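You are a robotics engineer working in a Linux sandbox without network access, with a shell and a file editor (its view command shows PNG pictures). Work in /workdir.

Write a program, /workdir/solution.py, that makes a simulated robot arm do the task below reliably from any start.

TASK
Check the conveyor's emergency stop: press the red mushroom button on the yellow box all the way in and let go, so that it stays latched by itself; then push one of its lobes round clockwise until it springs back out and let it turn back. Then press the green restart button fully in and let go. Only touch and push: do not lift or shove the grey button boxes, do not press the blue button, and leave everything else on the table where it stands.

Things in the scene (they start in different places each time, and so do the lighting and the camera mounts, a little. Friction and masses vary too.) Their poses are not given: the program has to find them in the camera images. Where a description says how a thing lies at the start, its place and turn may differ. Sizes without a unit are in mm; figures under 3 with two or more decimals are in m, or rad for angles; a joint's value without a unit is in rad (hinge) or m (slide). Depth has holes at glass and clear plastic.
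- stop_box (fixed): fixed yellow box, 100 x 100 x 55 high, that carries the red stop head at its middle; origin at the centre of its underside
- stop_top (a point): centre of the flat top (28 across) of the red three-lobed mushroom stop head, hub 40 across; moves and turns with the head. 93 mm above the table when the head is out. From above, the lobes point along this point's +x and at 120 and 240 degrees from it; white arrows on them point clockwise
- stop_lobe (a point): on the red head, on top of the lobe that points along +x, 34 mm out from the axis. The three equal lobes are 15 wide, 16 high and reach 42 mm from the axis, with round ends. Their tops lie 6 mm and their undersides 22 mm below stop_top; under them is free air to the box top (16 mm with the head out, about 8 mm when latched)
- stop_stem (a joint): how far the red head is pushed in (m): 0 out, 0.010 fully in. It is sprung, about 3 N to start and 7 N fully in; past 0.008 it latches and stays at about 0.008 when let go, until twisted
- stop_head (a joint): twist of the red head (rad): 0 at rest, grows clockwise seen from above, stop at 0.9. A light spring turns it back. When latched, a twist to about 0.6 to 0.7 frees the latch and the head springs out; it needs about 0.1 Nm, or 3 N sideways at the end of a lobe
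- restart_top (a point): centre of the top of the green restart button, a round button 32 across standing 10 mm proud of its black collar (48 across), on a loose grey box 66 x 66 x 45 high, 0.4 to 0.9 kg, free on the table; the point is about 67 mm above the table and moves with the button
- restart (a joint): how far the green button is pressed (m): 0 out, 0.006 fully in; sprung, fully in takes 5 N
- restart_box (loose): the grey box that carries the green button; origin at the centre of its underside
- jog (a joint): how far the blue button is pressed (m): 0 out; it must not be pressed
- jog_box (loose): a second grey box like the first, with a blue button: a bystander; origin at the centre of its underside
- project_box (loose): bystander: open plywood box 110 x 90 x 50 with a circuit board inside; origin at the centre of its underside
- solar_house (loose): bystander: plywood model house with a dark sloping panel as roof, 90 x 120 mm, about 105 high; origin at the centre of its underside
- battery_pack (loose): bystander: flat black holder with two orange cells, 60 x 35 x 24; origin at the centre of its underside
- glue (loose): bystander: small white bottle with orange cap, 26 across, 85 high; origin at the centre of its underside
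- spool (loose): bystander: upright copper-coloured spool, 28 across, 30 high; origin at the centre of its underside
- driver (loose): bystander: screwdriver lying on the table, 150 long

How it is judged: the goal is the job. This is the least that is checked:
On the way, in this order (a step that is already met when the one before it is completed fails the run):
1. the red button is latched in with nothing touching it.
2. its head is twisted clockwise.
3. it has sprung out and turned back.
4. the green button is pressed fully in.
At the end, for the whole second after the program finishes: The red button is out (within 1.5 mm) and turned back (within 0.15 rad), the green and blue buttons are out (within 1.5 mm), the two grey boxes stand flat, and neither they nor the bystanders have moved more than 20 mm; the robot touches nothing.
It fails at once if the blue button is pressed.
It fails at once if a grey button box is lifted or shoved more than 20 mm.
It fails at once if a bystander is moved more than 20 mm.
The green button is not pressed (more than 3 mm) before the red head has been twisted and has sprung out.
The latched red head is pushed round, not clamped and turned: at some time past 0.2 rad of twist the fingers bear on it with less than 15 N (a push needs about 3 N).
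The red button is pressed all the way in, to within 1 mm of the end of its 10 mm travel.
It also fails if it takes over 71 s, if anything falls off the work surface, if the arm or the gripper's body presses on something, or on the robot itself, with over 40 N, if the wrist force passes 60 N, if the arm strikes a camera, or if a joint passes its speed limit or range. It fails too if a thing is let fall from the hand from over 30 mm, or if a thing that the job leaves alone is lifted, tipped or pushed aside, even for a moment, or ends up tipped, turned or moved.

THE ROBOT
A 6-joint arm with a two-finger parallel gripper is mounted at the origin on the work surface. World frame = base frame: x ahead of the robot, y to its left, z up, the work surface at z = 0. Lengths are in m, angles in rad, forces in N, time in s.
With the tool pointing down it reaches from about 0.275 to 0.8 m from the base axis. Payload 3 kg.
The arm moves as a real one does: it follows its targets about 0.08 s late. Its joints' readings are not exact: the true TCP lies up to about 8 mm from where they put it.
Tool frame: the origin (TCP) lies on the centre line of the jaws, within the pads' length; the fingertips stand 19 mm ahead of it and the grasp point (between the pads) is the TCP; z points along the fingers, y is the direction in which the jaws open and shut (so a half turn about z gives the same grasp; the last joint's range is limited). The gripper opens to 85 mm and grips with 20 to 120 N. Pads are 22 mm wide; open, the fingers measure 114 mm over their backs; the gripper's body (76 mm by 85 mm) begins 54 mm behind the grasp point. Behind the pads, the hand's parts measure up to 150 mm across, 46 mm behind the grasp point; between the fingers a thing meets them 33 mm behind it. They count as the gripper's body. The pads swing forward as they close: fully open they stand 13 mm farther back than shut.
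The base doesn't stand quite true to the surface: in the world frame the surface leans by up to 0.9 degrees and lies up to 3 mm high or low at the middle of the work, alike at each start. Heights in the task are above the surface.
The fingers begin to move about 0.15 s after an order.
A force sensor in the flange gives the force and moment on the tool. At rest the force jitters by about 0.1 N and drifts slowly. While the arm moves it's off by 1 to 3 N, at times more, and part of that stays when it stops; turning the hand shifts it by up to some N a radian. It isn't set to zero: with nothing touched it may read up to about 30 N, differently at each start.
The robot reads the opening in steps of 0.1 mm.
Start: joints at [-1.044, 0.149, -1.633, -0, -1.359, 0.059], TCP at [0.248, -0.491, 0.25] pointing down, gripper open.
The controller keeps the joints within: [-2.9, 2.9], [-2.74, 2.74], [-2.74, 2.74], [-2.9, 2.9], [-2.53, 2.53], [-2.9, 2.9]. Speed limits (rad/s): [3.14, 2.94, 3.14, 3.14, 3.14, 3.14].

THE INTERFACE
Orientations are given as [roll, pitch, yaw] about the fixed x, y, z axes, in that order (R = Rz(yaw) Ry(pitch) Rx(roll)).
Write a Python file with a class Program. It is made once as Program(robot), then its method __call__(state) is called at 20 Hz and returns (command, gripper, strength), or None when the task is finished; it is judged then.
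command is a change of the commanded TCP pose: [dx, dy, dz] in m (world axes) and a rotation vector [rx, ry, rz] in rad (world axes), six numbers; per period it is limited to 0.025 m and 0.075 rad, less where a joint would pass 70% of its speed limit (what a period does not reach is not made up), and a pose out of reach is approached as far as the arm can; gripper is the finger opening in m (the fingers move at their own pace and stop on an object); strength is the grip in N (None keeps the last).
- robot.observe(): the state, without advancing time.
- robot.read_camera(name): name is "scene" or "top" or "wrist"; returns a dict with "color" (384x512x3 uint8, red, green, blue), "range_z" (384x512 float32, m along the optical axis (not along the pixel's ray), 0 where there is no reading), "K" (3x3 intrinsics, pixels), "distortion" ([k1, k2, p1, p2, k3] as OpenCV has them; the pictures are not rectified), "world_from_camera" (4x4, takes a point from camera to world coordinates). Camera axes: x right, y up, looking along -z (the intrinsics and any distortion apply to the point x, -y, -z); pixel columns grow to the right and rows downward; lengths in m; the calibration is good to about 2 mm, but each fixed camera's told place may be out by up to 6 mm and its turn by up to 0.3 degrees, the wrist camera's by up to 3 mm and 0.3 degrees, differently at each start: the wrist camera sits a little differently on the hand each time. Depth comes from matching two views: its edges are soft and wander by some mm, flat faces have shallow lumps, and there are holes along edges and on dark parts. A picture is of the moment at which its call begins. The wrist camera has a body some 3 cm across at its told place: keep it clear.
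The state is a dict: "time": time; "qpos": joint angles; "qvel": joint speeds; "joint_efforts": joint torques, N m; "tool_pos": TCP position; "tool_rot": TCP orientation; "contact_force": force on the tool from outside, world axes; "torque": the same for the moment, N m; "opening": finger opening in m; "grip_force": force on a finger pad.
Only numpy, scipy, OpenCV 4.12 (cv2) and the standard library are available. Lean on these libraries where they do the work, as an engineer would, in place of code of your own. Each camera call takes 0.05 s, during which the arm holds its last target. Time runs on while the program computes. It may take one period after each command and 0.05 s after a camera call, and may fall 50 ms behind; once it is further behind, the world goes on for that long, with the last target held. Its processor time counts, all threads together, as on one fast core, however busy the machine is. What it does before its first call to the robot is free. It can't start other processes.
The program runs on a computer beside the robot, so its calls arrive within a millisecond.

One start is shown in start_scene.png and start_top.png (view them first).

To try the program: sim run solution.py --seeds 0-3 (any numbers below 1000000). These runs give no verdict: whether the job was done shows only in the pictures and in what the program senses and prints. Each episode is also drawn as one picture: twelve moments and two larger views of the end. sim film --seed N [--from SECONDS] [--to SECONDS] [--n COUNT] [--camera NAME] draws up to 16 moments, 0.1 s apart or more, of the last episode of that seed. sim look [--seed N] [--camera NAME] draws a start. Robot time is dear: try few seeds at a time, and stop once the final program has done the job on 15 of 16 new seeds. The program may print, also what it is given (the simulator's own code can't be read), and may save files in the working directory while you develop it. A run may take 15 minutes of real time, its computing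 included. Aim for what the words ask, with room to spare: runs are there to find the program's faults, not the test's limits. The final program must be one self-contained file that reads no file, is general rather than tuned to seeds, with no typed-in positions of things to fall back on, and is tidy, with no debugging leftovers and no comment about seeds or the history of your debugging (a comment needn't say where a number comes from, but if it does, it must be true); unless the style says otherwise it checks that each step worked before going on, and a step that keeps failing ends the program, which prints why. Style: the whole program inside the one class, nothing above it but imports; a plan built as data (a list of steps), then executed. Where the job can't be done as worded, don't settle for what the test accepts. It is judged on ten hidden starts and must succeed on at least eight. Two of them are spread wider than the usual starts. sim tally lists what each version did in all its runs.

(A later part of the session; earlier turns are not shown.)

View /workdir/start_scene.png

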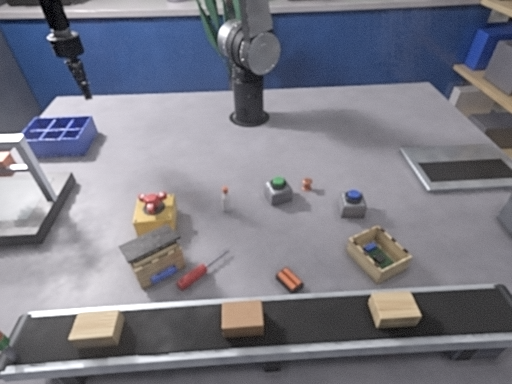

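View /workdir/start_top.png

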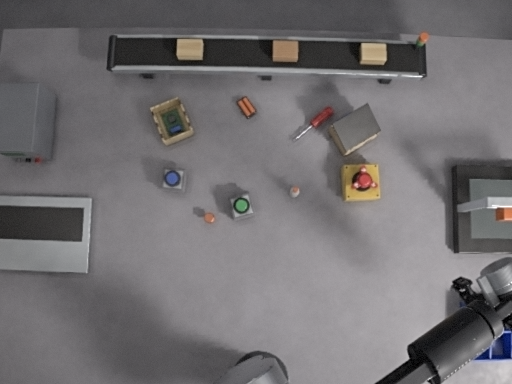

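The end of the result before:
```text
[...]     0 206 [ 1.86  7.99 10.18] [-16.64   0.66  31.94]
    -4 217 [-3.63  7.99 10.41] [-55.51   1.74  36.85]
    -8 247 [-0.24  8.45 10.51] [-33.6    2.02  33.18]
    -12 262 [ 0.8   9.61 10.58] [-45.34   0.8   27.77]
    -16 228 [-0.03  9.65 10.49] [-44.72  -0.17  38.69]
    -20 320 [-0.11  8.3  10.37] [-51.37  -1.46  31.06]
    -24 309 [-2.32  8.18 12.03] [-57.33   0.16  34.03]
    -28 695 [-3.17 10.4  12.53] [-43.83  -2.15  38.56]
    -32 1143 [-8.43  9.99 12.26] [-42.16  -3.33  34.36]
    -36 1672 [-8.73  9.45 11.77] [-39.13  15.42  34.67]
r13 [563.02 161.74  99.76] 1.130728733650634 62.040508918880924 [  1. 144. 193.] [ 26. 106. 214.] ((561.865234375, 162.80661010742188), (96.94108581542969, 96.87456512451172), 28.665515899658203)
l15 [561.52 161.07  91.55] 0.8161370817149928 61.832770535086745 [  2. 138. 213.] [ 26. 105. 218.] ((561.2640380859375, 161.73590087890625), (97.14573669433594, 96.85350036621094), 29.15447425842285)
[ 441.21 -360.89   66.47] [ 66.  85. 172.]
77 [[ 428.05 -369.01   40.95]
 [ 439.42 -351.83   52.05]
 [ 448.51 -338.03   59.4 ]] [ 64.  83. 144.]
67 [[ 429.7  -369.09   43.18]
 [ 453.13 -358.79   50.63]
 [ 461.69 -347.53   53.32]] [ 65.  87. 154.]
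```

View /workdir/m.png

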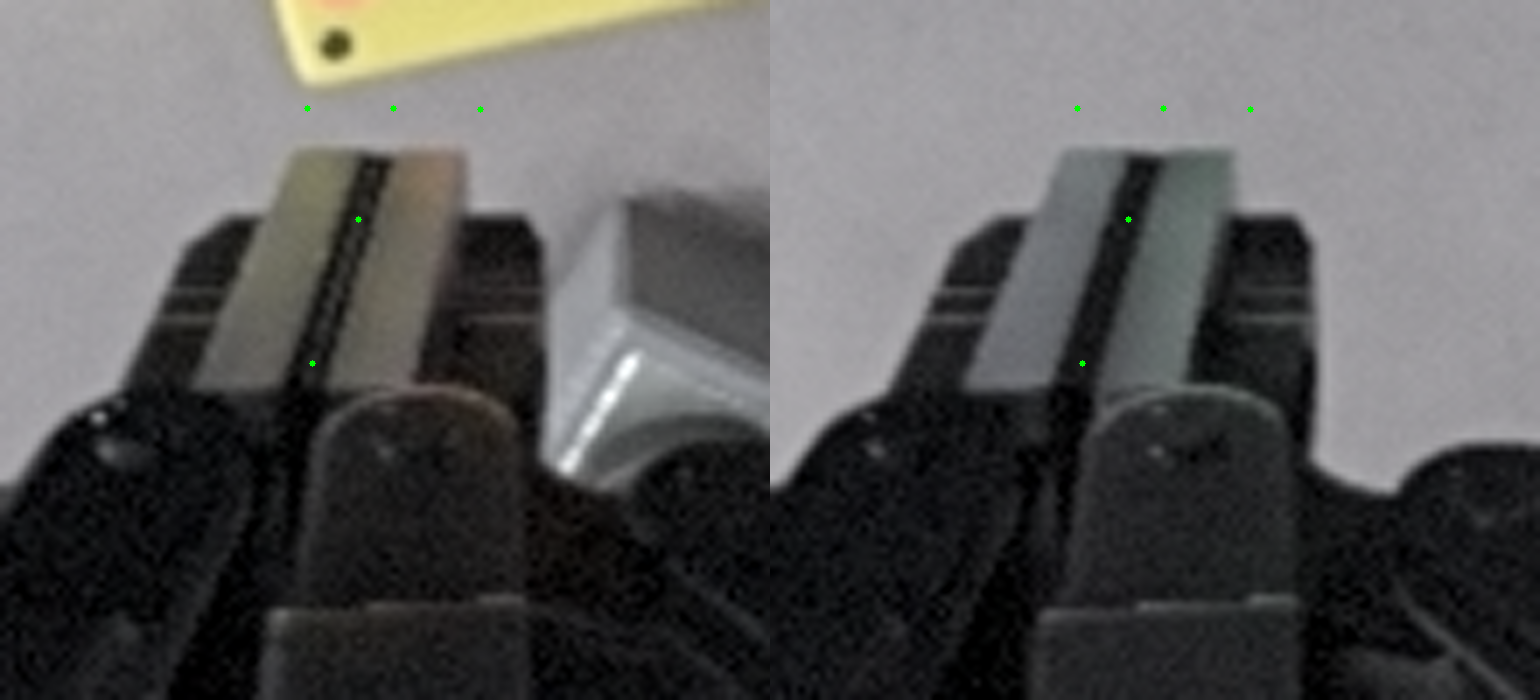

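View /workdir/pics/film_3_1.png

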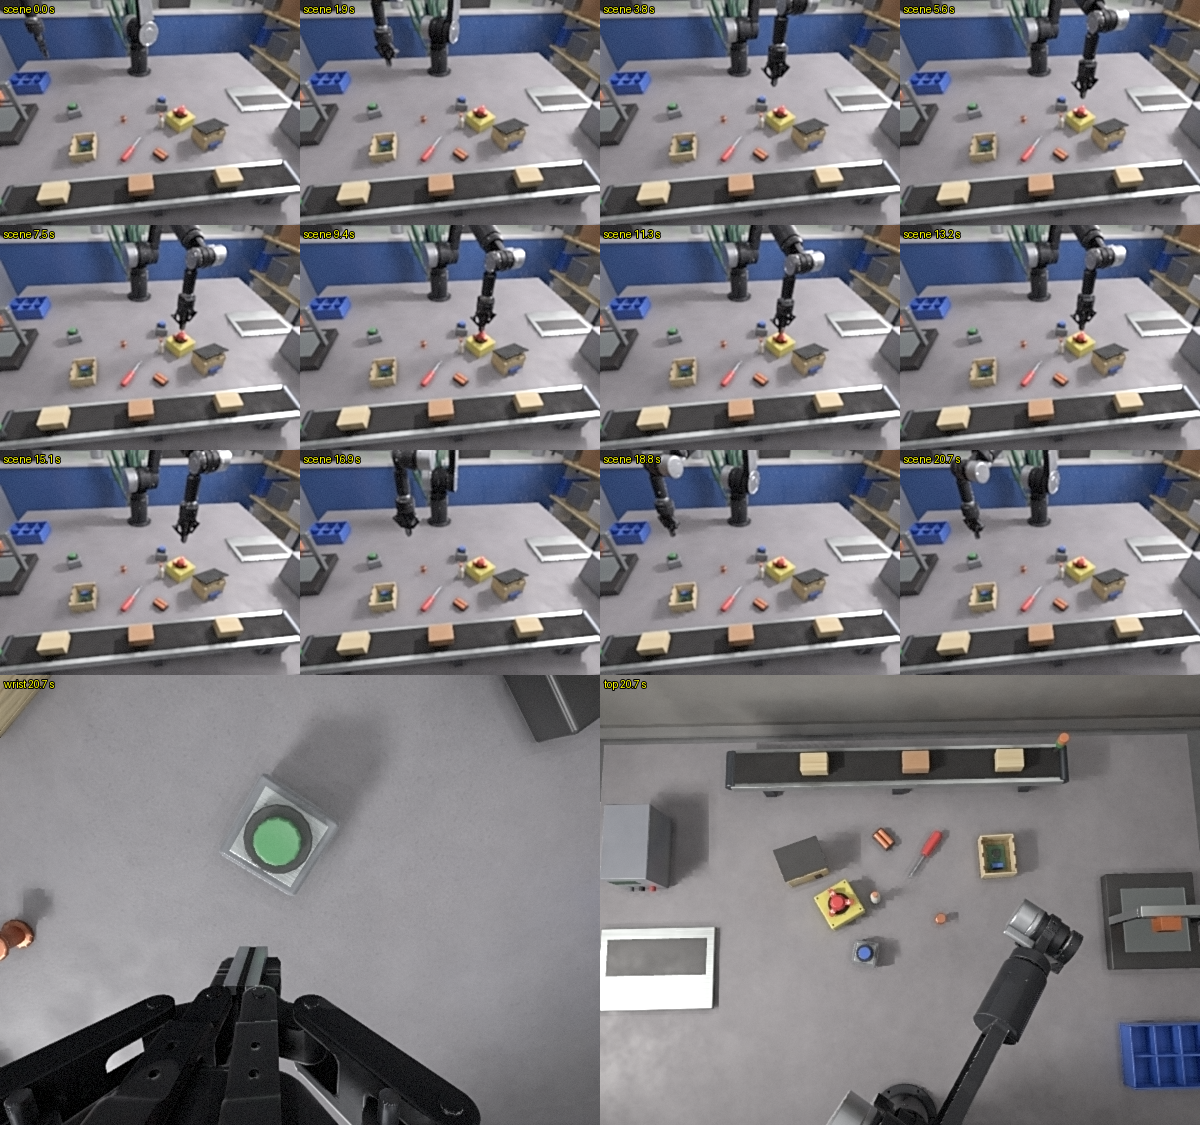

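```bash
cd /workdir; cat > solution.py <<'E'
import cv2
import numpy as np
from scipy.spatial.transform import Rotation


class Program:
    """Latch the emergency stop, twist it free, then press the restart button.

    The hand points down and stays shut, so the fingertips act as one pusher.
    A pose is [x, y, z, yaw] of the TCP; units are m, rad, N and s. Each step
    of the plan is a generator of arm commands that raises StepFailed when its
    check does not hold.
    """

    class StepFailed(Exception):
        """A step did not have its intended effect."""

    PERIOD = 0.05
    ATTEMPTS = 3

    # Hand and motion; speeds are peak values.
    GRIP = 60.0
    TIP_AHEAD = 0.019
    HOVER_Z = 0.18           # fingertips well above the tallest bystander
    VIEW_SETBACK = 0.035     # keeps the fingers from hiding the button
    TRAVEL_SPEED = 0.35
    APPROACH_SPEED = 0.12
    CONTACT_SPEED = 0.02
    PRESS_SPEED = 0.006
    TURN_SPEED = 1.2
    TWIST_SPEED = 0.5
    PRESS_GAP = 0.007        # a press starts this far above the button
    PRESS_SURPLUS = 8.0      # force beyond the spring's that proves the end stop
    PUSH_LIMIT = 11.0

    # Hues are on OpenCV's 0..180 scale; heights are above the table.
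    BUTTONS = {
        "red": dict(hue=0, hue_span=9, saturation=80, area=19e-4,
                    height=0.093, travel=0.010, spring=7.0),
        "green": dict(hue=67, hue_span=22, saturation=45, area=8e-4,
                      height=0.067, travel=0.006, spring=5.0),
    }
    YELLOW = dict(hue=26, hue_span=10, saturation=50)

    # Stop head.
    HEAD_RISE = 0.038        # top of the head above the yellow box when out
    LATCH_DEPTH = 0.008
    LOBE_DROP = 0.006        # lobe tops below the top of the head
    LOBE_OVERLAP = 0.008     # how far the fingertips reach down a lobe's side
    PUSH_SPOT = (0.036, 0.0155, 0.0)   # TCP touching a lobe that points along +x
    PUSH_TOE = 0.1           # hand turned so that it bears on the lobe's outer end
    CLEAR_TWIST = -0.25      # the fingers come and go this far short of the lobe
    RELEASE_TWISTS = np.linspace(0.72, 0.96, 5)

    def __init__(self, robot):
        self.robot = robot
        self.state = robot.observe()
        self.target = self.measured_pose()
        self.rays = {}
        self.camera_error = np.zeros(3)   # of the wrist camera, with the hand at yaw 0
        self.sightings = {}               # button -> likely places, best first
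        self.tops = {}                    # button -> centre of its top when out
        self.lobe_angle = None            # direction of one lobe at rest
        plan = [
            ("find the red button", self.find, ["red"]),
            ("find the green button", self.find, ["green"]),
            ("inspect the red button", self.inspect, ["red", -np.pi / 2]),
            ("calibrate the wrist camera", self.calibrate, []),
            ("latch the stop", self.latch, []),
            ("twist the stop free", self.release, []),
            ("inspect the green button", self.inspect, ["green", 0.0]),
            ("press restart", self.restart, []),
        ]
        self.commands = self.execute(plan)

    def __call__(self, state):
        self.state = state
        command = next(self.commands, None)
        return None if command is None else (command, 0.0, self.GRIP)

    def execute(self, plan):
        for title, step, arguments in plan:
            for attempt in range(1, self.ATTEMPTS + 1):
                try:
                    yield from step(*arguments)
                    break
                except self.StepFailed as failure:
                    print(f"Attempt {attempt} to {title} failed: {failure}.")
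                    yield from self.rise()
            else:
                print(f"Stopped: could not {title}.")
                return
        print("Done: the stop latched and released, and restart was pressed.")

    def require(self, condition, reason):
        if not condition:
            raise self.StepFailed(reason)

    # ---------------------------------------------------------------- steps

    def find(self, name):
        """List the places where the fixed cameras see something like the button."""
        yield from self.wait(0.1)
        self.sightings[name] = self.spot(name, "top") + self.spot(name, "scene")
        self.require(self.sightings[name], "neither fixed camera shows it")

    def inspect(self, name, turn):
        """Confirm and refine a sighting from close by; a retry takes the next one."""
        places = self.sightings[name]
        self.tops[name] = places[0]
        places.append(places.pop(0))
        yield from self.view(name, turn)
        self.tops[name] = self.measure_top(name, self.capture("wrist"))

    def calibrate(self):
        """See the head from opposite sides: the camera's error turns with the hand."""
        seen = []
        for turn in (-np.pi / 2, np.pi / 2):
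            yield from self.view("red", turn)
            seen.append(self.measure_top("red", self.capture("wrist")))
        error = (seen[1] - seen[0]) / 2
        self.require(np.linalg.norm(error) < 0.01, "the two views disagree")
        self.camera_error += self.turned(error, -self.target[3])
        self.tops["red"] = np.mean(seen, axis=0)
        self.lobe_angle = self.measure_lobes(self.capture("wrist"))

    def latch(self):
        """Press the red button home, let go and see that it stays in."""
        yield from self.view("red")
        depth = yield from self.press("red")
        yield from self.view("red")
        stem = self.measure_stem(self.capture("wrist"))
        self.require(stem > self.LATCH_DEPTH - 0.002, f"the head is only {stem * 1e3:.1f} mm in")
        # The end stop, found by touch, gives the camera's error in height.
        error = depth - self.BUTTONS["red"]["travel"]
        self.camera_error[2] += error
        self.tops["red"][2] -= error

    def release(self):
        """Push a lobe round until the head springs out, then ease it back to rest."""
        lobe = self.handiest_lobe()
        entry = self.push_pose(lobe - self.CLEAR_TWIST)
        above = entry + [0, 0, self.LOBE_OVERLAP + self.LOBE_DROP + self.PRESS_GAP, 0]
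        yield from self.move(self.hovering(entry), self.TRAVEL_SPEED)
        yield from self.move(above, self.APPROACH_SPEED)
        tare = yield from self.mean_force()
        yield from self.move(entry, self.CONTACT_SPEED, tare)
        twist = self.CLEAR_TWIST
        for goal in self.RELEASE_TWISTS:
            yield from self.sweep(lobe - twist, lobe - goal, tare)
            twist = goal
            yield from self.wait(0.4)
            if self.measure_stem(self.capture("wrist")) < self.LATCH_DEPTH - 0.003:
                break
        yield from self.sweep(lobe - twist, lobe - self.CLEAR_TWIST)
        yield from self.rise()
        yield from self.view("red")
        frame = self.capture("wrist")
        stem = self.measure_stem(frame)
        twist = self.wrap(3 * (self.lobe_angle - self.measure_lobes(frame))) / 3
        self.require(stem < 0.002, f"the head is still {stem * 1e3:.1f} mm in")
        self.require(abs(twist) < 0.12, f"the head is still twisted by {twist:.2f} rad")

    def restart(self):
        """Press the green button home, let go and see that it is back where it was."""
        yield from self.press("green")
        yield from self.view("green")
        shift = self.measure_top("green", self.capture("wrist")) - self.tops["green"]
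        self.require(shift[2] > -0.002, "the button has not come back out")
        self.require(np.linalg.norm(shift[:2]) < 0.01, "its box has moved")

    # -------------------------------------------------------------- contact

    def press(self, name):
        """Push a button to its end stop and let go; return the depth reached."""
        button = self.BUTTONS[name]
        touch = np.r_[self.tops[name] + [0, 0, self.TIP_AHEAD], self.target[3]]
        above = touch + [0, 0, self.PRESS_GAP, 0]
        lowest = touch[2] - button["travel"] - 0.009
        full_force = button["spring"] + self.PRESS_SURPLUS
        yield from self.move(self.hovering(above), self.TRAVEL_SPEED)
        yield from self.move(above, self.APPROACH_SPEED)
        tare = yield from self.mean_force()
        while (self.state["contact_force"] - tare)[2] < full_force:
            self.require(self.target[2] > lowest, "no end stop was felt")
            yield self.command(self.target - [0, 0, self.PRESS_SPEED * self.PERIOD, 0])
        held = (yield from self.mean_force()) - tare
        depth = touch[2] - self.state["tool_pos"][2]
        yield from self.glide(above, 2 * self.CONTACT_SPEED)
        yield from self.rise()
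        self.require(held[2] > full_force - self.PRESS_SURPLUS / 2,
                     f"the button held only {held[2]:.1f} N")
        self.require(abs(depth - button["travel"]) < 0.6 * button["travel"],
                     f"the fingers stopped {depth * 1e3:.1f} mm below the button's top")
        return depth

    def push_pose(self, lobe):
        """Pose against the anticlockwise side of a lobe, the camera over the hub."""
        position = self.tops["red"] + self.turned(self.PUSH_SPOT, lobe)
        position[2] += self.TIP_AHEAD - self.LATCH_DEPTH - self.LOBE_DROP - self.LOBE_OVERLAP
        return np.r_[position, lobe + np.pi - self.PUSH_TOE]

    def handiest_lobe(self):
        """Direction of the lobe whose push keeps the last joint nearest mid-range."""
        ideal = self.bearing(self.tops["red"]) - np.pi + self.RELEASE_TWISTS[0] / 2
        return ideal + self.wrap(3 * (self.lobe_angle - ideal)) / 3

    def mean_force(self):
        """Hold still for a moment; return the mean force reading."""
        readings = []
        for _ in range(6):
            yield self.command(self.target)
            readings.append(self.state["contact_force"])
        return np.mean(readings, axis=0)

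    # --------------------------------------------------------------- motion

    def view(self, name, turn=0.0):
        """Bring the wrist camera over a button, the hand turned from facing outward."""
        yaw = self.bearing(self.tops[name]) + turn
        position = self.tops[name] - self.turned([self.VIEW_SETBACK, 0, 0], yaw)
        yield from self.move(self.hovering(np.r_[position, yaw]), self.TRAVEL_SPEED)

    def rise(self):
        yield from self.glide(self.hovering(self.target), self.APPROACH_SPEED)

    def move(self, goal, speed, tare=None):
        """Glide to a pose and wait for the arm to come to rest there."""
        yield from self.glide(goal, speed, tare)
        yield from self.wait(0.2)
        for _ in range(10):
            yield from self.wait(0.1)
            miss = np.linalg.norm(self.state["tool_pos"] - goal[:3])
            if miss < 0.0012:
                return
        if miss > 0.005:
            self.target = self.measured_pose()
            raise self.StepFailed(f"the arm stopped {miss * 1e3:.0f} mm from its target")

    def glide(self, goal, speed, tare=None):
        """Travel in cylindrical coordinates, which keeps the path off the robot's base."""
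        start, end = (np.r_[np.hypot(*pose[:2]), self.bearing(pose), pose[2:]]
                      for pose in (self.target, goal))

        def path(share):
            radius, bearing, z, yaw = start + share * (end - start)
            return np.array([radius * np.cos(bearing), radius * np.sin(bearing), z, yaw])

        change = end - start
        length = np.linalg.norm(change[:3] * [1, max(start[0], end[0]), 1])
        yield from self.follow(path, max(length / speed, abs(change[3]) / self.TURN_SPEED), tare)

    def sweep(self, start, end, tare=None):
        """Carry the fingers round the head from one lobe direction to another."""
        yield from self.follow(lambda share: self.push_pose(start + share * (end - start)),
                               abs(end - start) / self.TWIST_SPEED, tare)

    def follow(self, path, time_at_peak_speed, tare):
        """Ease along path(0..1); given a tare, give up on meeting a large force."""
        periods = max(10, int(np.ceil(1.5 * time_at_peak_speed / self.PERIOD)))
        for t in np.linspace(0, 1, periods + 1)[1:]:
            yield self.command(path(t * t * (3 - 2 * t)))
            if tare is not None:
                force = np.linalg.norm(self.state["contact_force"] - tare)
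                self.require(force < self.PUSH_LIMIT, f"the fingers met {force:.0f} N")

    def wait(self, seconds):
        for _ in range(round(seconds / self.PERIOD)):
            yield self.command(self.target)

    def command(self, pose):
        """Make pose the arm's target; return the change as a robot command."""
        change = pose - self.target
        self.target = pose
        return np.r_[change[:3], 0.0, 0.0, change[3]]

    def measured_pose(self):
        """The arm's pose, its yaw taken within half a turn of facing outward."""
        position = self.state["tool_pos"]
        outward = self.bearing(position)
        return np.r_[position, outward + self.wrap(self.state["tool_rot"][2] - outward)]

    # ----------------------------------------------------------- perception

    def capture(self, camera):
        """Per pixel: HSV colour, world point (NaN without depth) and area covered."""
        shot = self.robot.read_camera(camera)
        intrinsics = np.asarray(shot["K"], float)
        depth = np.where(shot["range_z"] > 0, shot["range_z"], np.nan)
        if camera not in self.rays:
            pixels = np.dstack(np.indices(depth.shape, np.float32)[::-1])
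            ideal = cv2.undistortPoints(pixels.reshape(-1, 1, 2), intrinsics,
                                        np.asarray(shot["distortion"], float))
            rays = np.dstack([ideal.reshape(pixels.shape), np.ones(depth.shape)])
            self.rays[camera] = rays * [1, -1, -1]
        points = cv2.transform(self.rays[camera] * depth[..., None],
                               np.asarray(shot["world_from_camera"])[:3])
        if camera == "wrist":
            points -= self.turned(self.camera_error, self.target[3])
        return dict(hsv=cv2.cvtColor(shot["color"], cv2.COLOR_RGB2HSV), points=points,
                    area=(depth / intrinsics[0, 0]) ** 2)

    def coloured(self, frame, colour):
        """Mask of the pixels that have the given colour and a depth reading."""
        hue, saturation, value = cv2.split(frame["hsv"])
        hue_gap = np.abs((hue.astype(np.int16) - colour["hue"] + 90) % 180 - 90)
        return ((hue_gap <= colour["hue_span"]) & (saturation >= colour["saturation"])
                & (value > 45) & np.isfinite(frame["area"]))

    def spot(self, name, camera):
        """Reachable patches of the button's colour, best match in size and height first."""
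        button = self.BUTTONS[name]
        frame = self.capture(camera)
        mask = self.coloured(frame, button)
        joined = cv2.morphologyEx(mask.astype(np.uint8), cv2.MORPH_CLOSE, np.ones((3, 3)))
        labels = cv2.connectedComponents(joined)[1][mask]
        points, areas = frame["points"][mask], frame["area"][mask]
        matches = []
        for label in np.unique(labels):
            size = areas[labels == label].sum() / button["area"]
            place = np.median(points[labels == label], axis=0)
            if not (0.25 < size < 2.5 and 0.25 < np.hypot(*place[:2]) < 0.85):
                continue
            height_error = abs(place[2] - self.table_level(frame, place) - button["height"])
            if height_error < 0.035:
                matches.append((abs(np.log(size)) + height_error / 0.02, place))
        return [place for _, place in sorted(matches, key=lambda match: match[0])]

    def table_level(self, frame, place):
        """Height of the table round a place, where it is the lowest large surface."""
        around = self.ring(frame["points"][::2, ::2].reshape(-1, 3), place, 0.08, 0.16)
        self.require(len(around) > 20, "the table is not in view")
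        return np.percentile(around[:, 2], 30)

    def measure_top(self, name, frame):
        """Centre of a button's flat round top in a wrist picture."""
        button = self.BUTTONS[name]
        points = self.ring(frame["points"][self.coloured(frame, button)], self.tops[name], 0, 0.06)
        self.require(len(points) > 150, f"the wrist camera shows no {name} button")
        face = points[np.abs(points[:, 2] - np.percentile(points[:, 2], 85)) < 0.003]
        face = self.ring(face, np.median(face, axis=0), 0, 0.022)
        self.require(len(face) > 100, f"the {name} thing has no flat top")
        top = np.r_[face[:, :2].mean(axis=0), np.median(face[:, 2])]
        diameters = 4 * np.sqrt(np.linalg.eigvalsh(np.cov(face[:, :2].T)))
        height = top[2] - self.table_level(frame, top)
        self.require(np.all(np.abs(diameters - 0.032) < 0.009)
                     and abs(height - button["height"]) < 0.015,
                     f"the {name} thing is not shaped like the button")
        return top

    def measure_stem(self, frame):
        """How far the red head is pushed in, from its height over the yellow box."""
        points, axis = frame["points"], self.tops["red"]
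        head = self.ring(points[self.coloured(frame, self.BUTTONS["red"])], axis, 0, 0.011)
        box = self.ring(points[self.coloured(frame, self.YELLOW)], axis, 0.03, 0.047)
        self.require(min(len(head), len(box)) > 40, "the head or its box is hidden")
        return self.HEAD_RISE - (np.median(head[:, 2]) - np.median(box[:, 2]))

    def measure_lobes(self, frame):
        """Direction of one lobe, from the threefold symmetry of the lobes' tops."""
        top = self.measure_top("red", frame)
        red = frame["points"][self.coloured(frame, self.BUTTONS["red"])]
        lobes = self.ring(red, top, 0.024, 0.044) - top
        lobes = lobes[np.abs(lobes[:, 2] + self.LOBE_DROP) < 0.003]
        self.require(len(lobes) > 60, "the lobes are hidden")
        symmetry = np.exp(3j * self.bearing(lobes.T)).mean()
        self.require(abs(symmetry) > 0.6, "the head does not show three lobes")
        return np.angle(symmetry) / 3

    # ------------------------------------------------------------- geometry

    def hovering(self, pose):
        return np.array([pose[0], pose[1], self.HOVER_Z, pose[3]])

    @staticmethod
    def ring(points, centre, inner, outer):
        """The points whose horizontal distance from centre lies between the two radii."""
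        distance = np.linalg.norm(points[:, :2] - centre[:2], axis=1)
        return points[(distance >= inner) & (distance < outer)]

    @staticmethod
    def turned(vector, yaw):
        return Rotation.from_euler("z", yaw).apply(vector)

    @staticmethod
    def bearing(point):
        return np.arctan2(point[1], point[0])

    @staticmethod
    def wrap(angle):
        return (angle + np.pi) % (2 * np.pi) - np.pi
E
cat > dbg_tail.py <<'E'

import pickle
np.set_printoptions(suppress=True,precision=2,linewidth=160)
Base=Program
class Program(Base):
    VERB=True
    def log(s,*a): print('%.2f'%s.state['time'],*a)
    def spot(s,n,c):
        r=Base.spot(s,n,c); s.log('spot',n,c,np.array(r)*1000); return r
    def measure_top(s,n,f):
        r=Base.measure_top(s,n,f); m=s.coloured(f,s.BUTTONS[n])&(np.linalg.norm(f['points']-r,axis=2)<.012)
        s.log('top',n,r*1000,'h %.1f'%((r[2]-s.table_level(f,r))*1e3),np.median(f['hsv'][m],0)); return r
    def measure_stem(s,f):
        r=Base.measure_stem(s,f)
        try:
            top=Base.measure_top(s,'red',f); l=s.ring(f['points'][s.coloured(f,s.BUTTONS['red'])],top,.024,.044)-top; l=l[abs(l[:,2]+.006)<.003]
            tw=s.wrap(3*s.lobe_angle-np.angle(np.exp(3j*s.bearing(l.T)).mean()))/3
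        except Exception as e: tw=np.nan
        s.log('stem %.2f twist %.3f'%(r*1000,tw)); return r
    def press(s,n):
        r=yield from Base.press(s,n); s.log('press',n,'%.2f'%(r*1000),'camerr',s.camera_error*1000); return r
    def follow(s,p,t,tare):
        pk=np.zeros(3)
        for i,c in enumerate(Base.follow(s,p,t,tare)):
            yield c
            if tare is not None:
                F=s.turned(s.state['contact_force']-tare,-s.target[3])
                if np.linalg.norm(F)>np.linalg.norm(pk): pk=F
                if s.VERB and i%3==0: s.log('  ','%.2f'%s.target[3],F,(s.state['tool_pos']-s.target[:3])*1000,s.state['opening'])
        if tare is not None: s.log('peak',pk,'q6 %.2f'%s.state['qpos'][5])
E
cat solution.py dbg_tail.py > dbg.py; sim run dbg.py --seeds 1
```

```text
seed 1: ran (48.7 s)
  peaks (forces smoothed over 0.04 s; joint_speed as a share of its limit): {'wrist_N': 19.75, 'joint_speed': 0.39}
  printed:
    0.10 spot red top [[554.59 171.54  80.54]]
    0.10 spot red scene [[573.89 159.42  80.78]]
    0.30 spot green top [[ 437.03 -348.37   50.89]]
    0.30 spot green scene [[ 452.63 -358.2    48.9 ]]
    4.40 top red [560.85 162.33  99.54] h 93.1 [  1. 139. 226.]
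    5.25 top red [561.5  162.04  99.59] h 93.3 [  1. 139. 231.]
    9.55 top red [562.31 161.75  99.58] h 92.5 [  1. 135. 228.]
    9.55 top red [561.84 161.75  99.63] h 92.5 [  1. 135. 228.]
    19.65 press red 11.40 camerr [-0.25 -0.35 -0.  ]
    21.05 stem 8.09 twist 0.000
    24.75    1.72 [ 0.03 -0.08 -0.  ] [-0.14 -0.29 -0.08] 0.0
    24.90    1.72 [ 0.09  0.13 -0.42] [-0.08 -0.28  0.75] 0.0
    25.05    1.72 [-0.25 -0.27 -0.26] [ 0.84 -0.02  2.42] 0.0
    25.20    1.72 [-0.22 -0.36  0.16] [ 0.6  -0.08  3.48] 0.0
    25.35    1.72 [-0.45 -0.15 -0.65] [ 0.38 -0.15  2.87] 0.0
    25.50    1.72 [-0.52 -0.18 -0.88] [ 0.15 -0.22  2.2 ] 0.0
    25.65    1.72 [-0.38 -0.29 -0.66] [ 0.1  -0.23  1.99] 0.0
    25.80    1.72 [-0.24 -0.24 -0.36] [ 0.09 -0.22  1.81] 0.0
    25.95    1.72 [-0.06 -0.69 -0.04] [ 0.08 -0.22  1.57] 0.0
    26.10    1.72 [-0.81 -0.44 -0.66] [ 0.07 -0.24  1.23] 0.0
    26.25    1.72 [-0.44 -0.48 -0.9 ] [ 0.08 -0.23  0.8 ] 0.0
    26.30 peak [-0.78 -0.4  -1.26] q6 -1.44
    26.65    1.72 [-0.54 -0.33 -0.42] [ 0.09 -0.21  0.49] 0.0
    26.80    1.70 [-0.69 -0.18 -0.22] [0.46 0.08 0.49] 0.0
    26.95    1.68 [-0.06 -0.34 -0.54] [-0.22  0.23 -0.8 ] 0.0
    27.10    1.64 [-0.82 -0.58 -0.41] [-0.23  0.49 -2.35] 0.0
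    27.25    1.60 [ 0.2  -1.55 -0.89] [ 0.08  0.03 -2.7 ] -0.0
    27.40    1.54 [ 0.65 -2.11 -1.15] [ 0.51 -0.02 -1.74] -0.0
    27.55    1.48 [ 0.03 -2.59 -1.03] [ 0.66 -0.04 -1.75] -0.0
    27.70    1.41 [ 0.63 -3.03 -0.83] [ 0.8  -0.08 -1.75] -0.0
    27.85    1.34 [ 1.5  -3.97 -1.62] [ 1.22 -0.09 -1.67] -0.0
    28.00    1.27 [ 0.95 -4.74 -1.2 ] [ 1.32 -0.23 -1.63] -0.0
    28.15    1.19 [ 2.95 -4.64 -1.47] [ 1.45 -0.48 -1.58] -0.0
    28.30    1.12 [ 2.97 -4.99 -1.45] [ 1.64 -0.95 -1.46] -0.0
    28.45    1.05 [ 3.24 -4.94 -0.71] [ 1.79 -1.6  -1.35] -0.0
    28.60    0.98 [ 3.44 -5.46 -0.23] [ 1.94 -2.41 -1.27] -0.0
    28.75    0.92 [ 1.29 -5.15  1.78] [ 2.04 -3.68 -0.81] -0.0
    28.90    0.87 [ 3.94 -4.83 -0.16] [ 2.06 -4.6  -1.14] -0.0
    29.05    0.82 [ 4.42 -5.15 -0.97] [ 1.97 -5.52 -1.24] -0.0
    29.20    0.78 [ 1.81 -5.73 -1.75] [ 1.66 -5.8  -1.1 ] -0.0
    29.35    0.76 [-0.98 -6.53 -2.  ] [ 0.63 -3.87 -0.6 ] -0.0
    29.50    0.75 [-1.12 -6.53 -2.02] [ 0.21 -1.92  0.11] -0.0
    29.55 peak [-1.05 -6.78 -2.11] q6 -0.47
    29.95 stem 0.30 twist 0.876
    36.35 stem 0.11 twist -0.002
    36.35 top red [561.79 161.95  98.19] h 93.1 [  1. 141. 220.]
    38.95 top green [ 441.61 -361.08   65.08] h 67.5 [ 66.  85. 172.]
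    46.05 press green 6.06 camerr [-0.25 -0.35  1.4 ]
    47.35 top green [ 438.95 -359.8    65.13] h 67.5 [ 66.  89. 170.]
    Done: the stop latched and released, and restart was pressed.
seed 1 drawn, picture: /workdir/pics/film_4_1.png
1 run
```

```bash
cd /workdir; sim film --seed 1 --from 26.3 --to 32.5 --n 12 --camera wrist; sim film --seed 1 --from 41 --to 46 --n 12 --camera wrist; sim tally
```

```text
picture: /workdir/pics/part_0_1.png
picture: /workdir/pics/part_1_1.png
version 1, probe0.py: 2 runs, on seeds 0-1; peak wrist force 0 N, highest fall 0 mm, largest shift of a thing to be left alone 0 mm
version 2, probe1.py: 1 runs, on seeds 1; peak wrist force 17 N, highest fall 0 mm, largest shift of a thing to be left alone 0 mm
version 3, dbg.py: 1 runs, on seeds 1; peak wrist force 20 N, highest fall 0 mm, largest shift of a thing to be left alone 3 mm
The program as it stands hasn't run.
```

View /workdir/pics/part_0_1.png

View /workdir/pics/part_1_1.png

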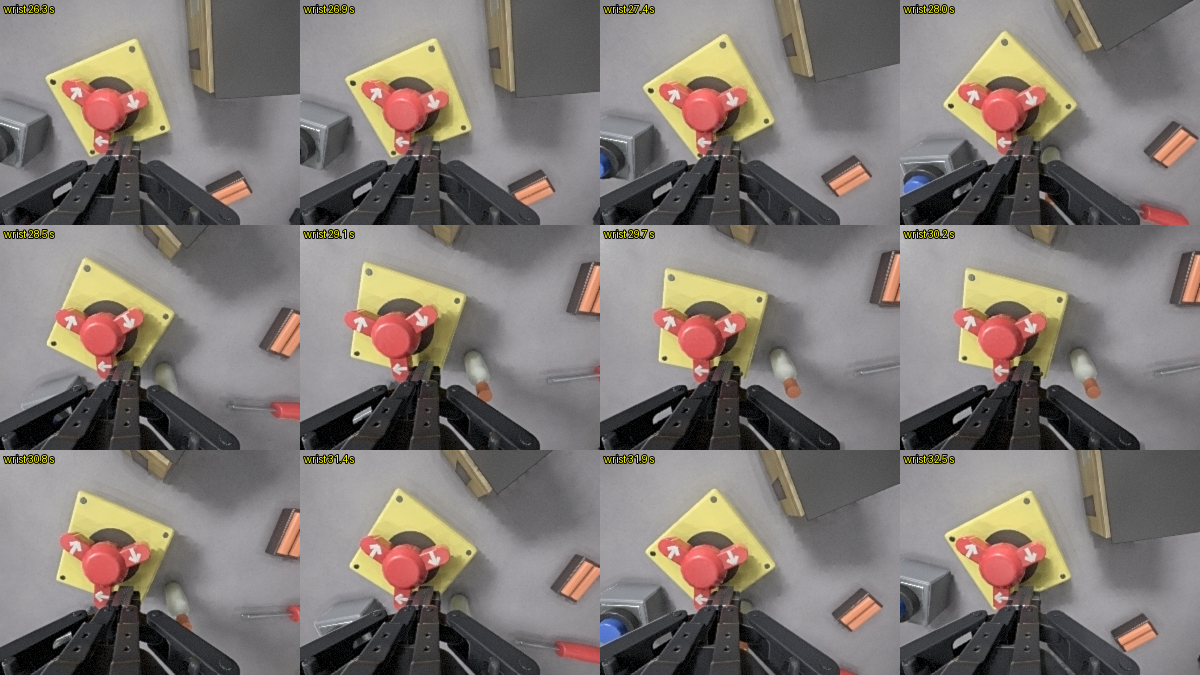

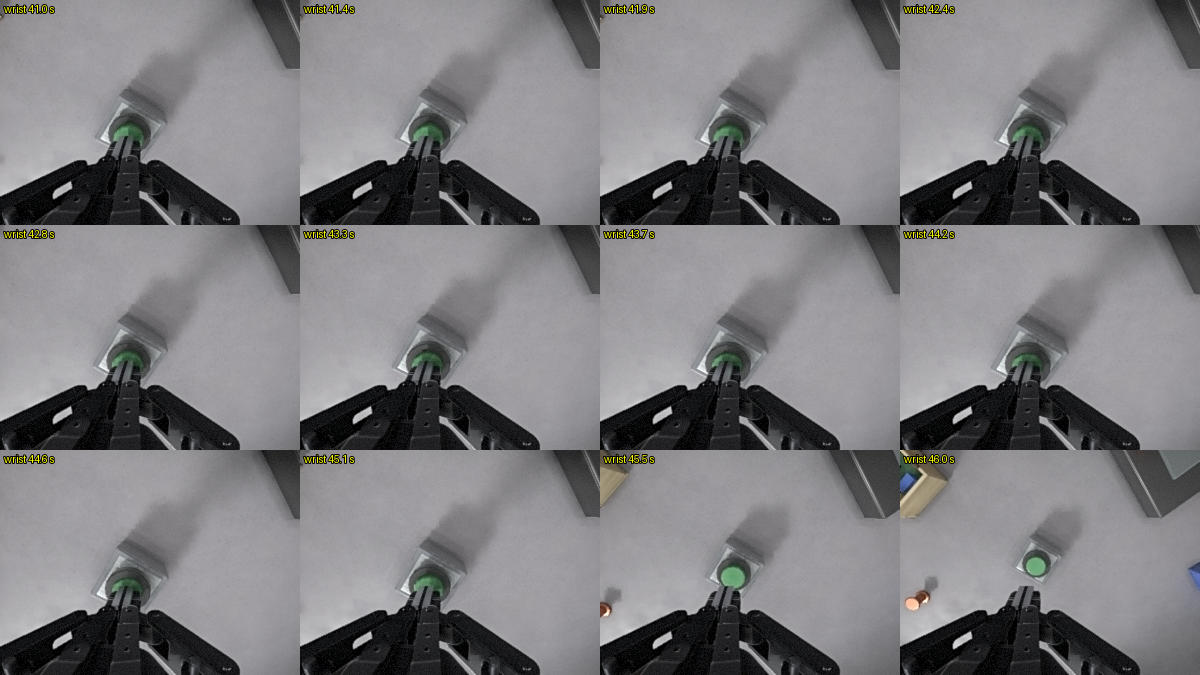

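```bash
cd /workdir; python3 - <<'E'
s=open('solution.py').read()
s=s.replace("PUSH_SPOT = (0.036, 0.0155, 0.0)  ","PUSH_SPOT = (0.034, 0.0205, 0.0)  ")
s=s.replace("RELEASE_TWISTS = np.linspace(0.72, 0.96, 5)","RELEASE_TWISTS = np.linspace(0.74, 0.98, 5)")
s=s.replace("""        yield from self.glide(above, 2 * self.CONTACT_SPEED)
""","""        # A quick lift-off swerves sideways and would drag a loose box along.
        while self.state["tool_pos"][2] < touch[2] - depth + button["travel"] / 2 + 0.002:
            self.require(self.target[2] < above[2] + 0.01, "the arm does not lift")
            yield self.command(self.target + creep)
""")
s=s.replace("""self.command(self.target - [0, 0, self.PRESS_SPEED * self.PERIOD, 0])""","self.command(self.target - creep)")
s=s.replace("""        full_force = button""","""        creep = np.array([0, 0, self.PRESS_SPEED * self.PERIOD, 0])
        full_force = button""")
s=s.replace("""        while self.state["tool_pos"][2] < touch[2] - depth + button["travel"] / 2 + 0.002:
            self.require(self.target[2] < above[2] + 0.01, "the arm does not lift")
""","""        while self.target[2] < touch[2] - depth + button["travel"]:
""")
open('solution.py','w').write(s)
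E
cat >> dbg_tail.py <<'E'
    def command(s,p):
        if s.VERB and 'green' in s.tops and np.linalg.norm(p[:3]-s.tops['green'])<.023: s.log('   g %.1f'%(p[2]*1e3),s.turned(s.state['contact_force'],-p[3]),s.turned(s.state['tool_pos']-s.target[:3],-p[3])*1000)
        return Base.command(s,p)
E
cat solution.py dbg_tail.py > dbg.py; sim run dbg.py --seeds 1
```

```text
seed 1: ran (50.75 s)
  peaks (forces smoothed over 0.04 s; joint_speed as a share of its limit): {'wrist_N': 19.75, 'joint_speed': 0.39}
  printed:
    0.10 spot red top [[554.59 171.54  80.54]]
    0.10 spot red scene [[573.89 159.42  80.78]]
    0.30 spot green top [[ 437.03 -348.37   50.89]]
    0.30 spot green scene [[ 452.63 -358.2    48.9 ]]
    4.40 top red [560.85 162.33  99.54] h 93.1 [  1. 139. 226.]
    5.25 top red [561.5  162.04  99.59] h 93.3 [  1. 139. 231.]
    9.55 top red [562.31 161.75  99.58] h 92.5 [  1. 135. 228.]
    9.55 top red [561.84 161.75  99.63] h 92.5 [  1. 135. 228.]
    20.95 press red 11.40 camerr [-0.25 -0.35 -0.  ]
    22.35 stem 8.03 twist -0.001
    26.05    1.72 [-0.11 -0.13 -0.01] [-0.15 -0.3  -0.09] 0.0
    26.20    1.72 [ 0.11  0.13 -0.1 ] [-0.08 -0.27  0.77] 0.0
    26.35    1.72 [-0.45 -0.38  0.06] [ 0.83 -0.02  2.42] 0.0
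    26.50    1.72 [-0.22  0.26 -0.46] [ 0.6  -0.08  3.47] 0.0
    26.65    1.72 [-0.48  0.34  0.65] [ 0.36 -0.15  2.87] 0.0
    26.80    1.72 [-0.68  0.67  0.45] [ 0.14 -0.21  2.2 ] 0.0
    26.95    1.72 [ 0.03  0.29 -0.13] [ 0.1  -0.23  2.  ] 0.0
    27.10    1.72 [-0.58  0.27 -0.05] [ 0.09 -0.23  1.82] 0.0
    27.25    1.72 [-0.23  0.38  0.01] [ 0.08 -0.24  1.57] 0.0
    27.40    1.72 [ 0.2   0.09 -0.25] [ 0.07 -0.24  1.22] 0.0
    27.55    1.72 [-0.37  0.37 -0.12] [ 0.08 -0.24  0.8 ] 0.0
    27.60 peak [-0.68  0.67  0.45] q6 -1.44
    27.95    1.72 [-0.16  0.52 -0.2 ] [ 0.1  -0.2   0.51] 0.0
    28.10    1.70 [-0.03 -0.03  0.29] [0.43 0.12 0.5 ] 0.0
    28.25    1.68 [-0.5  -0.03 -0.17] [-0.24  0.41 -0.7 ] 0.0
    28.40    1.64 [-0.54 -0.49 -0.27] [-0.17  0.34 -2.2 ] 0.0
    28.55    1.60 [-0.48 -0.26 -0.42] [-0.32 -0.04 -3.06] 0.0
    28.70    1.54 [-0.09 -0.5  -1.04] [ 0.31  0.11 -1.78] 0.0
    28.85    1.48 [ 0.15 -0.7  -0.48] [ 0.44  0.14 -1.77] 0.0
    29.00    1.41 [ 1.3  -2.22  0.05] [ 0.71  0.15 -1.76] -0.0
    29.15    1.34 [ 1.11 -2.16 -0.88] [ 0.87  0.11 -1.72] -0.0
    29.30    1.27 [ 0.85 -1.49 -0.97] [ 0.97  0.02 -1.7 ] -0.0
    29.45    1.20 [ 1.69 -3.79 -0.96] [ 1.25 -0.04 -1.61] -0.0
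    29.60    1.12 [ 2.23 -4.31 -1.1 ] [ 1.34 -0.19 -1.57] -0.0
    29.75    1.05 [ 2.47 -3.99 -0.77] [ 1.43 -0.48 -1.51] -0.0
    29.90    0.98 [ 3.19 -4.26 -0.99] [ 1.54 -0.95 -1.41] -0.0
    30.05    0.92 [ 2.83 -3.77  0.4 ] [ 1.62 -1.56 -1.32] -0.0
    30.20    0.86 [ 3.83 -3.9  -0.73] [ 1.66 -2.25 -1.25] -0.0
    30.35    0.81 [ 1.9  -5.29  4.99] [ 1.66 -3.   -1.14] -0.0
    30.50    0.77 [ 4.07 -4.44  0.02] [ 1.44 -4.01 -0.9 ] -0.0
    30.65    0.75 [ 3.06 -4.45 -1.48] [ 1.34 -4.41 -0.57] -0.0
    30.80    0.73 [-1.82 -6.93 -1.16] [ 0.42 -3.21 -0.32] -0.0
    30.90 peak [ 1.9  -5.29  4.99] q6 -0.45
    31.30 stem 0.33 twist 0.748
    37.75 stem 0.18 twist -0.003
    37.75 top red [561.78 161.63  98.19] h 93.2 [  1. 141. 220.]
    40.35 top green [ 441.49 -361.18   65.01] h 67.4 [ 66.  85. 172.]
    43.45    g 87.7 [ 5.38 -3.26 -3.76] [ 0.44 -0.51  1.81]
    43.50    g 87.4 [ 6.23 -3.27 -2.96] [ 0.23 -0.51  1.43]
    43.55    g 87.1 [ 5.72 -3.42 -3.35] [ 0.14 -0.52  1.19]
    43.60    g 86.8 [ 6.02 -3.54 -3.38] [ 0.13 -0.52  1.06]
    43.65    g 86.5 [ 6.23 -3.48 -3.13] [ 0.15 -0.53  1.  ]
    43.70    g 86.2 [ 6.24 -3.77 -3.34] [ 0.16 -0.52  0.98]
    43.75    g 85.9 [ 6.22 -3.82 -3.43] [ 0.18 -0.52  0.99]
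    43.80    g 85.6 [ 6.2  -3.78 -3.24] [ 0.19 -0.52  0.98]
    43.85    g 85.3 [ 6.49 -3.16 -3.05] [ 0.19 -0.52  0.98]
    43.90    g 85.0 [ 6.41 -3.97 -3.15] [ 0.18 -0.53  0.97]
    43.95    g 84.7 [ 6.51 -3.81 -2.88] [ 0.19 -0.53  0.97]
    44.00    g 84.4 [ 5.96 -4.06 -2.71] [ 0.18 -0.53  0.97]
    44.05    g 84.1 [ 5.73 -3.87 -2.59] [ 0.18 -0.53  0.97]
    44.10    g 83.8 [ 6.04 -4.09 -2.7 ] [ 0.19 -0.53  0.97]
    44.15    g 83.5 [ 5.85 -3.49 -2.82] [ 0.18 -0.52  0.97]
    44.20    g 83.2 [ 6.15 -3.52 -2.63] [ 0.18 -0.53  0.95]
    44.25    g 82.9 [ 5.41 -3.55 -1.67] [ 0.19 -0.52  1.  ]
    44.30    g 82.6 [ 5.31 -3.48 -1.66] [ 0.2  -0.53  1.06]
    44.35    g 82.3 [ 5.04 -3.54 -1.52] [ 0.21 -0.52  1.11]
    44.40    g 82.0 [ 4.79 -3.41 -0.96] [ 0.2  -0.52  1.11]
    44.45    g 81.7 [ 4.95 -3.31 -0.8 ] [ 0.2  -0.52  1.09]
    44.50    g 81.4 [ 5.08 -3.04 -0.89] [ 0.2  -0.52  1.09]
    44.55    g 81.1 [ 5.3  -3.14 -0.85] [ 0.19 -0.52  1.08]
    44.60    g 80.8 [ 5.07 -2.89 -0.88] [ 0.2  -0.52  1.07]
    44.65    g 80.5 [ 5.11 -2.99 -0.65] [ 0.21 -0.52  1.07]
    44.70    g 80.2 [ 5.04 -3.1  -0.87] [ 0.21 -0.51  1.07]
    44.75    g 79.9 [ 4.85 -3.02 -0.53] [ 0.21 -0.51  1.07]
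    44.80    g 79.6 [ 5.   -2.85  0.14] [ 0.2  -0.52  1.06]
    44.85    g 79.3 [ 5.14 -2.96  0.02] [ 0.21 -0.52  1.06]
    44.90    g 79.0 [ 5.39 -1.66  0.61] [ 0.24 -0.65  1.1 ]
    44.95    g 78.7 [ 4.85 -1.61  0.74] [ 0.27 -0.7   1.1 ]
    45.00    g 78.4 [ 5.19 -1.4   0.83] [ 0.26 -0.7   1.1 ]
    45.05    g 78.1 [ 5.12 -1.45  1.  ] [ 0.27 -0.7   1.11]
    45.10    g 77.8 [ 4.51 -1.67  1.06] [ 0.27 -0.69  1.1 ]
    45.15    g 77.5 [ 4.6  -1.51  1.47] [ 0.27 -0.69  1.11]
    45.20    g 77.2 [ 4.36 -1.13  1.91] [ 0.28 -0.69  1.12]
    45.25    g 76.9 [ 4.55 -1.29  2.19] [ 0.27 -0.69  1.1 ]
    45.30    g 76.6 [ 3.5  -0.51  8.39] [ 0.29 -0.7   1.25]
    45.35    g 76.6 [ 3.56 -0.57 10.59] [ 0.29 -0.69  1.5 ]
    45.40    g 76.6 [ 3.69 -0.72 11.82] [ 0.29 -0.69  1.48]
    45.45    g 76.6 [ 3.76 -0.47 11.94] [ 0.29 -0.69  1.46]
    45.50    g 76.6 [ 3.8  -0.53 12.22] [ 0.28 -0.69  1.46]
    45.55    g 76.6 [ 3.48 -0.62 12.12] [ 0.28 -0.7   1.46]
    45.60    g 76.6 [ 3.57 -0.49 11.97] [ 0.29 -0.69  1.46]
    45.65    g 76.9 [ 3.45 -0.35 12.23] [ 0.29 -0.69  1.47]
    45.70    g 77.2 [ 3.75 -0.7  12.45] [ 0.29 -0.69  1.17]
    45.75    g 77.5 [ 3.67 -0.37 12.11] [ 0.29 -0.69  0.86]
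    45.80    g 77.8 [ 3.64 -0.54 12.03] [ 0.29 -0.69  0.57]
    45.85    g 78.1 [ 3.45 -0.39 11.98] [ 0.28 -0.68  0.26]
    45.90    g 78.4 [ 3.72 -0.31 12.28] [ 0.29 -0.69 -0.03]
    45.95    g 78.7 [ 3.76 -0.66 12.17] [ 0.29 -0.69 -0.34]
    46.00    g 79.0 [ 3.45 -0.38 12.17] [ 0.28 -0.69 -0.64]
    46.05    g 79.3 [ 3.55 -0.36 12.34] [ 0.28 -0.69 -0.94]
    46.10    g 79.6 [ 3.9  -0.24 12.07] [ 0.29 -0.69 -1.23]
    46.15    g 79.9 [ 3.76 -0.38 12.07] [ 0.29 -0.69 -1.53]
    46.20    g 80.2 [ 3.62 -0.58 12.  ] [ 0.29 -0.7  -1.83]
    46.25    g 80.5 [ 3.66 -0.74 12.22] [ 0.28 -0.7  -2.14]
    46.30    g 80.8 [ 3.75 -0.5  12.06] [ 0.28 -0.69 -2.44]
    46.35    g 81.1 [ 3.76 -0.56 12.1 ] [ 0.29 -0.69 -2.73]
    46.40    g 81.4 [ 3.66 -0.32 12.2 ] [ 0.28 -0.69 -3.04]
    46.45    g 81.7 [ 3.52 -0.78 12.31] [ 0.29 -0.69 -3.33]
    46.50    g 82.0 [ 3.51 -0.66 12.11] [ 0.3  -0.7  -3.63]
    46.55    g 82.3 [ 3.8  -0.55 12.44] [ 0.29 -0.68 -3.93]
    46.60    g 82.6 [ 4.15 -0.48 12.03] [ 0.29 -0.69 -4.23]
    46.65    g 82.9 [ 6.81 -0.62 10.98] [ 0.23 -0.7  -4.52]
    46.70    g 83.2 [ 6.65 -0.82 11.27] [ 0.23 -0.69 -4.82]
    46.75    g 83.5 [ 6.69 -0.53 11.26] [ 0.23 -0.71 -5.12]
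    46.80    g 83.8 [ 8.69 -0.5  10.53] [ 0.19 -0.7  -5.4 ]
    46.85    g 84.1 [ 9.39 -0.64 10.03] [ 0.18 -0.69 -5.7 ]
    46.90    g 84.6 [ 9.47 -0.27 10.02] [ 0.17 -0.69 -5.99]
    46.95    g 86.0 [ 9.56 -0.47  9.86] [ 0.18 -0.7  -6.48]
    48.10 press green 5.93 camerr [-0.25 -0.35  1.4 ]
    49.40 top green [ 438.55 -359.62   65.08] h 67.4 [ 66.  89. 170.]
    Done: the stop latched and released, and restart was pressed.
seed 1 drawn, picture: /workdir/pics/film_5_1.png
1 run
```

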